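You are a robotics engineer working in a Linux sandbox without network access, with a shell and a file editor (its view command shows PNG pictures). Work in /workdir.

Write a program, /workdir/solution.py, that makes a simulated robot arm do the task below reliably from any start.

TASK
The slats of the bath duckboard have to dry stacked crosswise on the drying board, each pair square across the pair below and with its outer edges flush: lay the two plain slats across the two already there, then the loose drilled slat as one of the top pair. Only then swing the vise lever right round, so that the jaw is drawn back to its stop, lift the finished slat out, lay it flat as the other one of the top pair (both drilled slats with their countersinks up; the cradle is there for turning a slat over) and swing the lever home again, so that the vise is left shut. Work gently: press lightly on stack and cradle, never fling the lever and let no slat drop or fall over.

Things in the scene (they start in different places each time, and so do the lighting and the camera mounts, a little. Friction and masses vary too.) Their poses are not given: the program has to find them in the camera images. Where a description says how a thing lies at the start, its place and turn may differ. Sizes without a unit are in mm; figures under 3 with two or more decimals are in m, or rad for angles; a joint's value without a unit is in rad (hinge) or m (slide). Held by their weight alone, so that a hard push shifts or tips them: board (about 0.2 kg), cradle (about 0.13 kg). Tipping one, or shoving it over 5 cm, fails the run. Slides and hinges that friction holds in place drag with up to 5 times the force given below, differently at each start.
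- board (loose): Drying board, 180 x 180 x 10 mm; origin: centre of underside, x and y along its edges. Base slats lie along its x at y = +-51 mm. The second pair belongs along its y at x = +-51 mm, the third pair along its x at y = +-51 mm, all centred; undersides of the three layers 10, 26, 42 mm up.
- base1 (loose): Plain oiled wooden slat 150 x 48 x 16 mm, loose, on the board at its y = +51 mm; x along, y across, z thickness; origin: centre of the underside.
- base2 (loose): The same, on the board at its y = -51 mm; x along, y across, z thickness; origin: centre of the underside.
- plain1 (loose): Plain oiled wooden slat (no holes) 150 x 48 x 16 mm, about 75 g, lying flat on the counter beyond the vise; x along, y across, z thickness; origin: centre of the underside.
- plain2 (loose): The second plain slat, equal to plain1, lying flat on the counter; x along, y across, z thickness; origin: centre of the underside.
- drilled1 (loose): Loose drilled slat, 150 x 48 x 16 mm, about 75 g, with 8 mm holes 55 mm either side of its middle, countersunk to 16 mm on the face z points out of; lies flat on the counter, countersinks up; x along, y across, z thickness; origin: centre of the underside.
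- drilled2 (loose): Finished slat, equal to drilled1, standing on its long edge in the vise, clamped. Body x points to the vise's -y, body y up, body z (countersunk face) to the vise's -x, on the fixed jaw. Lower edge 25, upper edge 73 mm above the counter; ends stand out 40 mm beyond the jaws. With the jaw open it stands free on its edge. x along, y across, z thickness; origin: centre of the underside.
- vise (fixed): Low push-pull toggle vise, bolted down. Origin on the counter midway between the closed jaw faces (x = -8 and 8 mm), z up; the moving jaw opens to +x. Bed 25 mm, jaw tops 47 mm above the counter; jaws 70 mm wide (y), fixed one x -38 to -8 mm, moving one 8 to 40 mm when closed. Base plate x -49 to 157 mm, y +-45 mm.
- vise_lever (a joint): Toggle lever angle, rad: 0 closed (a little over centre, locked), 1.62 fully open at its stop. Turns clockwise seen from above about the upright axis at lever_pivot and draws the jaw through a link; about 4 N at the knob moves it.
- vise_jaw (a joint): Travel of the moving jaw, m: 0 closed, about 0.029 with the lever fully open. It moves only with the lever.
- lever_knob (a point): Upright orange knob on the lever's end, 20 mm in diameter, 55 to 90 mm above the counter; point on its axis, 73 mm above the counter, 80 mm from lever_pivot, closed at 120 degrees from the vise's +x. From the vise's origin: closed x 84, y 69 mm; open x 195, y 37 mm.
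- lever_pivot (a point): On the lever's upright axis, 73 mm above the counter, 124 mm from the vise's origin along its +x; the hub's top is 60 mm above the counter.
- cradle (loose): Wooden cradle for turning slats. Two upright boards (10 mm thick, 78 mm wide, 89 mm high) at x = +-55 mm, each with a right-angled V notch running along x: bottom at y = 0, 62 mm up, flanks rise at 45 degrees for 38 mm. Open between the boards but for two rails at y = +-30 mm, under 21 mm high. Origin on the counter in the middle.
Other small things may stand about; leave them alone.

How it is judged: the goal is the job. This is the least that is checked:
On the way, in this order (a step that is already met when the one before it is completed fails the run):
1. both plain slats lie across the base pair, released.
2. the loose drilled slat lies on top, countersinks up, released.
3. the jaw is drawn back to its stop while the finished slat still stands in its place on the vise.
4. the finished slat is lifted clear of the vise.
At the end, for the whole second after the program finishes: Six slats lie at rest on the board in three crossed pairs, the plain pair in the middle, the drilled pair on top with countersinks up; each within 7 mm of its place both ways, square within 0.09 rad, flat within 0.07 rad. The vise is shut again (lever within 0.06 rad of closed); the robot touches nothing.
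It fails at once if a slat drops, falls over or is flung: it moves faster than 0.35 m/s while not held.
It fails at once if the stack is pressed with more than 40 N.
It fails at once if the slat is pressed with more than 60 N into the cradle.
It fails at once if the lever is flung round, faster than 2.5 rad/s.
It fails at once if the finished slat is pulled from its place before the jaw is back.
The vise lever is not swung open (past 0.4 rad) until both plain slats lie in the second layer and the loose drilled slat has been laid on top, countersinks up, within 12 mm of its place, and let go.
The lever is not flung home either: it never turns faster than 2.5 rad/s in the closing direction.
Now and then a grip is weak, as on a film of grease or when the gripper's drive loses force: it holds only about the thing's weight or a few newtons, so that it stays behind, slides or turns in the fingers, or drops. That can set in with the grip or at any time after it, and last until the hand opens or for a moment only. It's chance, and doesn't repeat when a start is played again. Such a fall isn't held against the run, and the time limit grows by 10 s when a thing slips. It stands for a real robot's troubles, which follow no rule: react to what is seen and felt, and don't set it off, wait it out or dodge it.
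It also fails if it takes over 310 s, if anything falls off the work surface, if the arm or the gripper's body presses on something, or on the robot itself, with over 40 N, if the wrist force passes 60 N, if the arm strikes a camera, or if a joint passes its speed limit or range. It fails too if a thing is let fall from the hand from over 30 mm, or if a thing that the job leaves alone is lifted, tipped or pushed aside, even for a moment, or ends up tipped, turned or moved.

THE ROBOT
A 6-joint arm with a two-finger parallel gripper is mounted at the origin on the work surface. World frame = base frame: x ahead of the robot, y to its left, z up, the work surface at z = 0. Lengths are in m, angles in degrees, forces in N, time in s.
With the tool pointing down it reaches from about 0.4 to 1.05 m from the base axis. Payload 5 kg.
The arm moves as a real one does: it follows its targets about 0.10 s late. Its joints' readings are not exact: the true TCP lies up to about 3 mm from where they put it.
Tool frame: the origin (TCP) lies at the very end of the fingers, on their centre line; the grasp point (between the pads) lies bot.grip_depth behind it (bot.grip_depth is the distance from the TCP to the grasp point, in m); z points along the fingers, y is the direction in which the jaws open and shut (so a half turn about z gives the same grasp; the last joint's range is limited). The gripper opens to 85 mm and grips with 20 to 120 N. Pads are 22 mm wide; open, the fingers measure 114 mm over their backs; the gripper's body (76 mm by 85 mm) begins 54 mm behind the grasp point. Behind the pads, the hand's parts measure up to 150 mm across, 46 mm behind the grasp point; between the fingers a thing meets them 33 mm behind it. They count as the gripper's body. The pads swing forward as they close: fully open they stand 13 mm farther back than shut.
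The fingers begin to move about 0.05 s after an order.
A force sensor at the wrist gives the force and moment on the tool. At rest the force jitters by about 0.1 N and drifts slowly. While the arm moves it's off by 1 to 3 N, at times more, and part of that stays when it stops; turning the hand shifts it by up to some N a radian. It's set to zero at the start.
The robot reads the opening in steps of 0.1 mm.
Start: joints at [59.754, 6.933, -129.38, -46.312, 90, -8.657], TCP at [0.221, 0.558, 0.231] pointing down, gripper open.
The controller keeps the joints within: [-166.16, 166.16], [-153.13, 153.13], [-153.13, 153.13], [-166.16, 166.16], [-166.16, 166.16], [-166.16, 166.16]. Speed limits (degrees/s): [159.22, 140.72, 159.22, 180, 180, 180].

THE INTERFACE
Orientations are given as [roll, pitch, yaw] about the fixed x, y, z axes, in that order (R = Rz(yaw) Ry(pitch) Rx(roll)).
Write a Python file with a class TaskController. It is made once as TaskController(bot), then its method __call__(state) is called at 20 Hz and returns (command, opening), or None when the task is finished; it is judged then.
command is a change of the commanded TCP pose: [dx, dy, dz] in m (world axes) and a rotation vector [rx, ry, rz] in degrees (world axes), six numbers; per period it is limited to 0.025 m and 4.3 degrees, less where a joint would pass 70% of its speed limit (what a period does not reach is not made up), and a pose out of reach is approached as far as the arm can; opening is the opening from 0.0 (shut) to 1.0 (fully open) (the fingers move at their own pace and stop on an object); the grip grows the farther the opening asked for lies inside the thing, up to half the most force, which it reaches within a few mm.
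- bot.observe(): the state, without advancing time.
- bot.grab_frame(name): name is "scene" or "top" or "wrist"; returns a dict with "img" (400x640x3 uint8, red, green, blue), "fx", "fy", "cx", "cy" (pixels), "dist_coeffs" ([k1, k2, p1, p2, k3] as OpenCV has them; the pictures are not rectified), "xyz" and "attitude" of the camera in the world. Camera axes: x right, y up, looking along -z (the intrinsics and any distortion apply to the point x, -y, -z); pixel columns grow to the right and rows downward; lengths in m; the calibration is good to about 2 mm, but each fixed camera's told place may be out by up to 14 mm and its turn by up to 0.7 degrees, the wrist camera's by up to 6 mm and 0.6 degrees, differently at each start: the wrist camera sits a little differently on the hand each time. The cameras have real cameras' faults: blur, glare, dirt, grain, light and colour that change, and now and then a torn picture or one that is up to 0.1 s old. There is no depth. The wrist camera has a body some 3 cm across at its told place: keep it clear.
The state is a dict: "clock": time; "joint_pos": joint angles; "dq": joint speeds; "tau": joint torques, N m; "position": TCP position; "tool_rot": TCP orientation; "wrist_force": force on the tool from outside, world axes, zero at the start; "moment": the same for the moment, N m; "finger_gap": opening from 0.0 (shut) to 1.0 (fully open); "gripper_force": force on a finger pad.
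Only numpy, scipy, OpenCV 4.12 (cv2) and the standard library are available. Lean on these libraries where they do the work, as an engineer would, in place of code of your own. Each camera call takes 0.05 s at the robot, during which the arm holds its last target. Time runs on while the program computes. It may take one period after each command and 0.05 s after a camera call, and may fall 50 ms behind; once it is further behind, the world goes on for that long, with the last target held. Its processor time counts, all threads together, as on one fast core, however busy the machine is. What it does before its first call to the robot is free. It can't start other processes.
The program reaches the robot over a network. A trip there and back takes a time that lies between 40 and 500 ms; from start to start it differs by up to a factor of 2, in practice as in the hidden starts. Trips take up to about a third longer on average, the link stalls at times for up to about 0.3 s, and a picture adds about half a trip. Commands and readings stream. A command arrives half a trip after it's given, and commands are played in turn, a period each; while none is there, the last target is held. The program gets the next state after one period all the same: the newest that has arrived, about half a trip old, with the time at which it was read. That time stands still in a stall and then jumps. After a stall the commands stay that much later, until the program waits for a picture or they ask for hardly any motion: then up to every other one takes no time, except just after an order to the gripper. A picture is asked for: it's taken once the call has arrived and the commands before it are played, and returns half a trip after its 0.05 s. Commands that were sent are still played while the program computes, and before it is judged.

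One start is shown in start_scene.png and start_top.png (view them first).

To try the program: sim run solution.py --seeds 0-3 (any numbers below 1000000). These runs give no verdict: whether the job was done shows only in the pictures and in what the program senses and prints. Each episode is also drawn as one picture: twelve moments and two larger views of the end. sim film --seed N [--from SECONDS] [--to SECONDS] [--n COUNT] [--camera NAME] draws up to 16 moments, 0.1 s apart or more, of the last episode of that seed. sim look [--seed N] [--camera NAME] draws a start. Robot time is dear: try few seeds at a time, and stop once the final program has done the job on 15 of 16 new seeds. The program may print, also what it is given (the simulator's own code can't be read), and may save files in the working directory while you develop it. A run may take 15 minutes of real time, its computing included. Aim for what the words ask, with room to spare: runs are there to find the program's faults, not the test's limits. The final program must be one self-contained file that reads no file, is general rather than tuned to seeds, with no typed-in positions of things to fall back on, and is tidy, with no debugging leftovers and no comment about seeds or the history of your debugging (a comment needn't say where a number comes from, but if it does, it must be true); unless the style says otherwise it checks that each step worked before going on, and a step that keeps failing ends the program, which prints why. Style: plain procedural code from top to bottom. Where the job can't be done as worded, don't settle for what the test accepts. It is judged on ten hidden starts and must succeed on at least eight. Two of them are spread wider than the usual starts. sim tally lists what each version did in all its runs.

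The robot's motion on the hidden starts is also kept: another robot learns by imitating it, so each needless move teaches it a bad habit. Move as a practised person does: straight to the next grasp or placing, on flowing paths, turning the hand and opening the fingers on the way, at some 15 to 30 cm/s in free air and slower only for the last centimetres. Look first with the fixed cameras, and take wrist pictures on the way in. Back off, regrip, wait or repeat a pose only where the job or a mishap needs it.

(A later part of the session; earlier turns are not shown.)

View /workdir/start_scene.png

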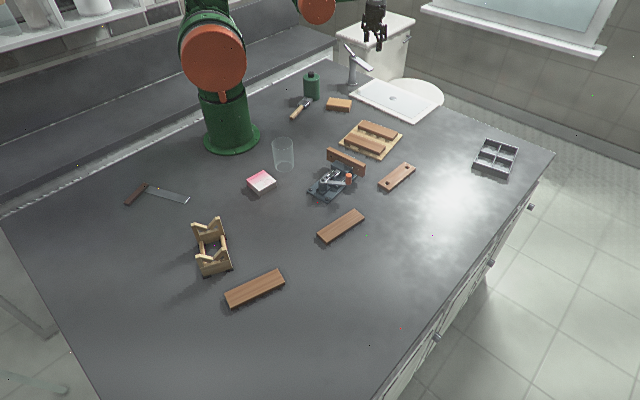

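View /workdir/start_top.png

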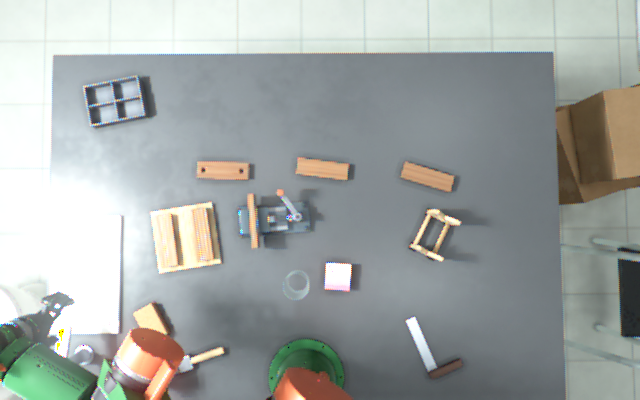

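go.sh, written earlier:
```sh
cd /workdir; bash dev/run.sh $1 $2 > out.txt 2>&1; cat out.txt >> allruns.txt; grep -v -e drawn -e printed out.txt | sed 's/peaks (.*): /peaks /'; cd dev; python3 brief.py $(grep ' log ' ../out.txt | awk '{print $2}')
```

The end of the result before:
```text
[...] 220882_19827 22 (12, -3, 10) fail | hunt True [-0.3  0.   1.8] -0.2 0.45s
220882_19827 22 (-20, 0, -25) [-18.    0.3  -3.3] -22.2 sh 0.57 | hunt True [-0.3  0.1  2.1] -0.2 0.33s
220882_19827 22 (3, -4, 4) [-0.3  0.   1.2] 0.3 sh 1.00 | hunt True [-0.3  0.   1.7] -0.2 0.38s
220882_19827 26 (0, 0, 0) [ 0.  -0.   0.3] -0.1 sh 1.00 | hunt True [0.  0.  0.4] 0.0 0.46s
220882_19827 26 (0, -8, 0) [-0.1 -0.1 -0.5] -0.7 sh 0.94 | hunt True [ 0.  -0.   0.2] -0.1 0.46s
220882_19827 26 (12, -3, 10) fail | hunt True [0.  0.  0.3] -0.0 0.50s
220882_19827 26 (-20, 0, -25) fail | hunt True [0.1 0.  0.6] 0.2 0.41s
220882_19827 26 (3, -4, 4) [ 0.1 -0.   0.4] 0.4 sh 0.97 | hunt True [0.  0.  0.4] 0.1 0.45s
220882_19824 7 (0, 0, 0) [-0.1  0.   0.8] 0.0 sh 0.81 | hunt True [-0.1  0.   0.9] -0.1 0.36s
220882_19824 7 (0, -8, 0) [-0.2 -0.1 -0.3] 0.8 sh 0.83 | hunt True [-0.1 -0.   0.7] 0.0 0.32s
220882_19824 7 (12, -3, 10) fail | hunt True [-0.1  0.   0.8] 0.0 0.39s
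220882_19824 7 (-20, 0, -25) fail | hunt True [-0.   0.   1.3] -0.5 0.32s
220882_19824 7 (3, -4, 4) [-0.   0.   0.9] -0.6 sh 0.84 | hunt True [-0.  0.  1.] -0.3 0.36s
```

```bash
cd /workdir/dev; cat > drop.py <<'E'
_TC2=TaskController
class TaskController(_TC2):
    def __call__(s,st):
        r=_TC2.__call__(s,st)
        if r is None: return r
        if not hasattr(s,'k'): s.k=0; s.o=0
        if cell.held_width and any(t.held for t in cell.things.values()) and st['position'][2]>.06 and s.k==0:
            s.k=1; s.o=4; print('drop at',st['clock'],st['position'])
        if s.o: s.o-=1; return r[0],r[1]+.25
        if st['clock']>30: return None
        return r
E
bash go.sh 20 dev/drop.py
```

```text
seed 20: ran (31.54 s, 2.04 s of it while the program computed)
  peaks {'wrist_N': 24.0, 'joint_speed': 0.41}
    log 221077_27241
    drop at 8.3167 [0.56496686 0.21955512 0.06320669]
    slat 3 is not where it should be: looking for it
1 run
221077_27241 [ -92.3 -238.6  -24.5] [ 0.5 -0.5 -0.6] 1.9/25N 
    low: []
```

```bash
cd /workdir/dev; cat > drop.py <<'E'
_TC2=TaskController
class TaskController(_TC2):
    def __call__(s,st):
        r=_TC2.__call__(s,st)
        if r is None: return r
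        if not hasattr(s,'o'): s.o=0; s.rng=np.random.default_rng(); s.when=None; s.done=set(); s.was=False
        h=[n for n,t in cell.things.items() if t.held] if cell.held_width else []
        if h and not s.was:
            key=(h[0],cell.held_width); s.when=st['clock']+s.rng.uniform(.7,3.6) if key not in s.done and s.rng.random()<.6 else None; s.done.add(key)
        s.was=bool(h)
        if h and s.when and st['clock']>s.when:
            s.when=None; s.o=4; print('drop',h,'at %.1f'%st['clock'],st['position'].round(3))
        if s.o: s.o-=1; return r[0],r[1]+.25
        return r
E
cat >> hook.py <<'E'
_hunt=hunt
def hunt(view,name,g,c):
    b=_snap(); r=_hunt(view,name,g,c); _sh.clear()
    if not r: _put('look',cell.state['clock'],{k:v for k,v in view.items() if k not in('lab','wood')},[name],b,_snap(),[{'HUNTFAIL':0}],0)
    else: print('found',name,'%.1f'%cell.state['clock'],cell.things[name].T[:3,3].round(3),Rotation.from_matrix(cell.things[name].T[:3,:3]).as_euler('xyz',degrees=True).round(0),round(cell.things[name].share,2))
    return r
E
bash go.sh 21-24 dev/drop.py
```

```text
seed 21: ran (97.23 s, 3.12 s of it while the program computed)
  peaks {'wrist_N': 29.52, 'joint_speed': 0.45}
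    log 221127_28489
    drop ['slat 1'] at 24.1 [0.589 0.205 0.107]
    slat 1 is not where it should be: looking for it
    found slat 1 27.0 [0.604 0.291 0.035] [-0. -0. 81.] 1.0
    slat 3 is not where it should be: looking for it
    found slat 3 45.4 [0.676 0.184 0.012] [ 2. -2. 79.] 1.0
    done: six slats are stacked and the vise is shut
seed 22: ran (104.89 s, 3.62 s of it while the program computed)
  peaks {'wrist_N': 28.11, 'joint_speed': 0.45}
    log 221127_28490
    drop ['slat 3'] at 9.7 [0.511 0.249 0.1  ]
    slat 3 is not where it should be: looking for it
    found slat 3 12.5 [0.46  0.332 0.033] [-1.  3. 95.] 0.96
    drop ['slat 1'] at 41.0 [0.509 0.386 0.092]
    slat 1 is not where it should be: looking for it
    found slat 1 43.8 [0.47  0.43  0.054] [-3. -3.  5.] 0.77
    drop ['finished slat'] at 79.4 [ 0.356 -0.352  0.08 ]
    finished slat is not where it should be: looking for it
    found finished slat 82.2 [ 0.355 -0.345  0.086] [ 44.   1. 147.] 0.85
    done: six slats are stacked and the vise is shut
seed 23: stopped at 71.92 s: the arm or the gripper's body pressed on something with over 40 N (gripper body on cradle_c4) (71.92 s, 2.4 s of it while the program computed)
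  peaks {'wrist_N': 57.1, 'joint_speed': 0.74}
    /workdir/dev/logged.py:568: RuntimeWarning: invalid value encountered in divide
      return np.abs(hole / bare - np.median(hole / bare).clip(0.96, 1.04)).mean() > 0.07
    log 221127_28495
    slat 3 is not where it should be: looking for it
    slat 1 is not where it should be: looking for it
    drop ['finished slat'] at 65.2 [ 0.466 -0.044  0.14 ]
    finished slat is not where it should be: looking for it
    found finished slat 68.1 [ 0.429 -0.178  0.011] [ -1.   0. 145.] 1.0
seed 24: ran (103.21 s, 3.0 s of it while the program computed)
  peaks {'wrist_N': 32.5, 'joint_speed': 0.41}
    log 221127_28493
    drop ['slat 3'] at 8.9 [ 0.677 -0.034  0.055]
    slat 3 is not where it should be: looking for it
    found slat 3 12.2 [ 0.666 -0.051  0.009] [ 4. -0. 94.] 1.0
    drop ['slat 2'] at 32.5 [ 0.602 -0.175  0.11 ]
    slat 2 is not where it should be: looking for it
    found slat 2 36.0 [ 0.63  -0.212  0.01 ] [  4.  -0. 115.] 1.0
    found finished slat 73.6 [-0.001  0.     0.012] [ -90.   -9. -180.] 0.7
    done: six slats are stacked and the vise is shut
4 run
221127_28489 [-1.   0.8 -0.6] 3.0/14N [-22.2   2.9   0.5] [-0.5  1.1 -0.3] 2.9/12N [-143.9  123.1  -38.9] [-0.2 -0.3  1.1] 1.2/4N 0.6/14N [ 62.4 447.1  32.1] 3.1/11N [-0.4 -0.1  1.4] 2.0/12N (30N) -0.1/27N 
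    low: ['44:slat 3 0.62', '45:board 0.69']
221127_28490 [-50.6 -86.2  -2.5] [ 0.5 -0.3 -0.7] 0.9/3N [ 0.7 -0.9 -0.2] 2.5/15N [51.2 -5.3  3.4] [0.6 0.7 0.3] 4.8/15N (24N) 0.7/29N [-106.9 -671.5   33.5] 2.8/29N [-109.8 -669.6   35. ] [0.8 0.  1.4] 1.9/11N (27N) 0.3/26N 
    low: ['48:slat 1 0.51']
221127_28495 [126.  193.7 -23.6] [-0.   0.4 -0.2] 3.1/10N [-0.1  0.9 -0. ] 2.8/12N [-105.5  581.6  -39.6] [-0.8 -0.5  0.6] 1.9/12N (30N) 0.7/28N [ 32.5 441.8 -39.2] 
    low: []
221127_28493 [-330.6 -318.1  -24.5] [ 2.8 -1.3 -0.4] 2.7/19N [-495.1 -178.4  -25.1] [ 0.6 -1.  -0.7] 3.0/12N [1.  0.6 0.5] 2.5/18N (31N) 0.7/30N [  41.7 -565.    34. ] 8.5/3N [ 0.5  0.4 -0.2] 2.2/12N (32N) 0.3/33N 
    low: ['17:slat 3 0.59', '20:board 0.45', '20:board 0.45', '22:board 0.57', '74:cradle 0.37', '74:cradle 0.37']
```

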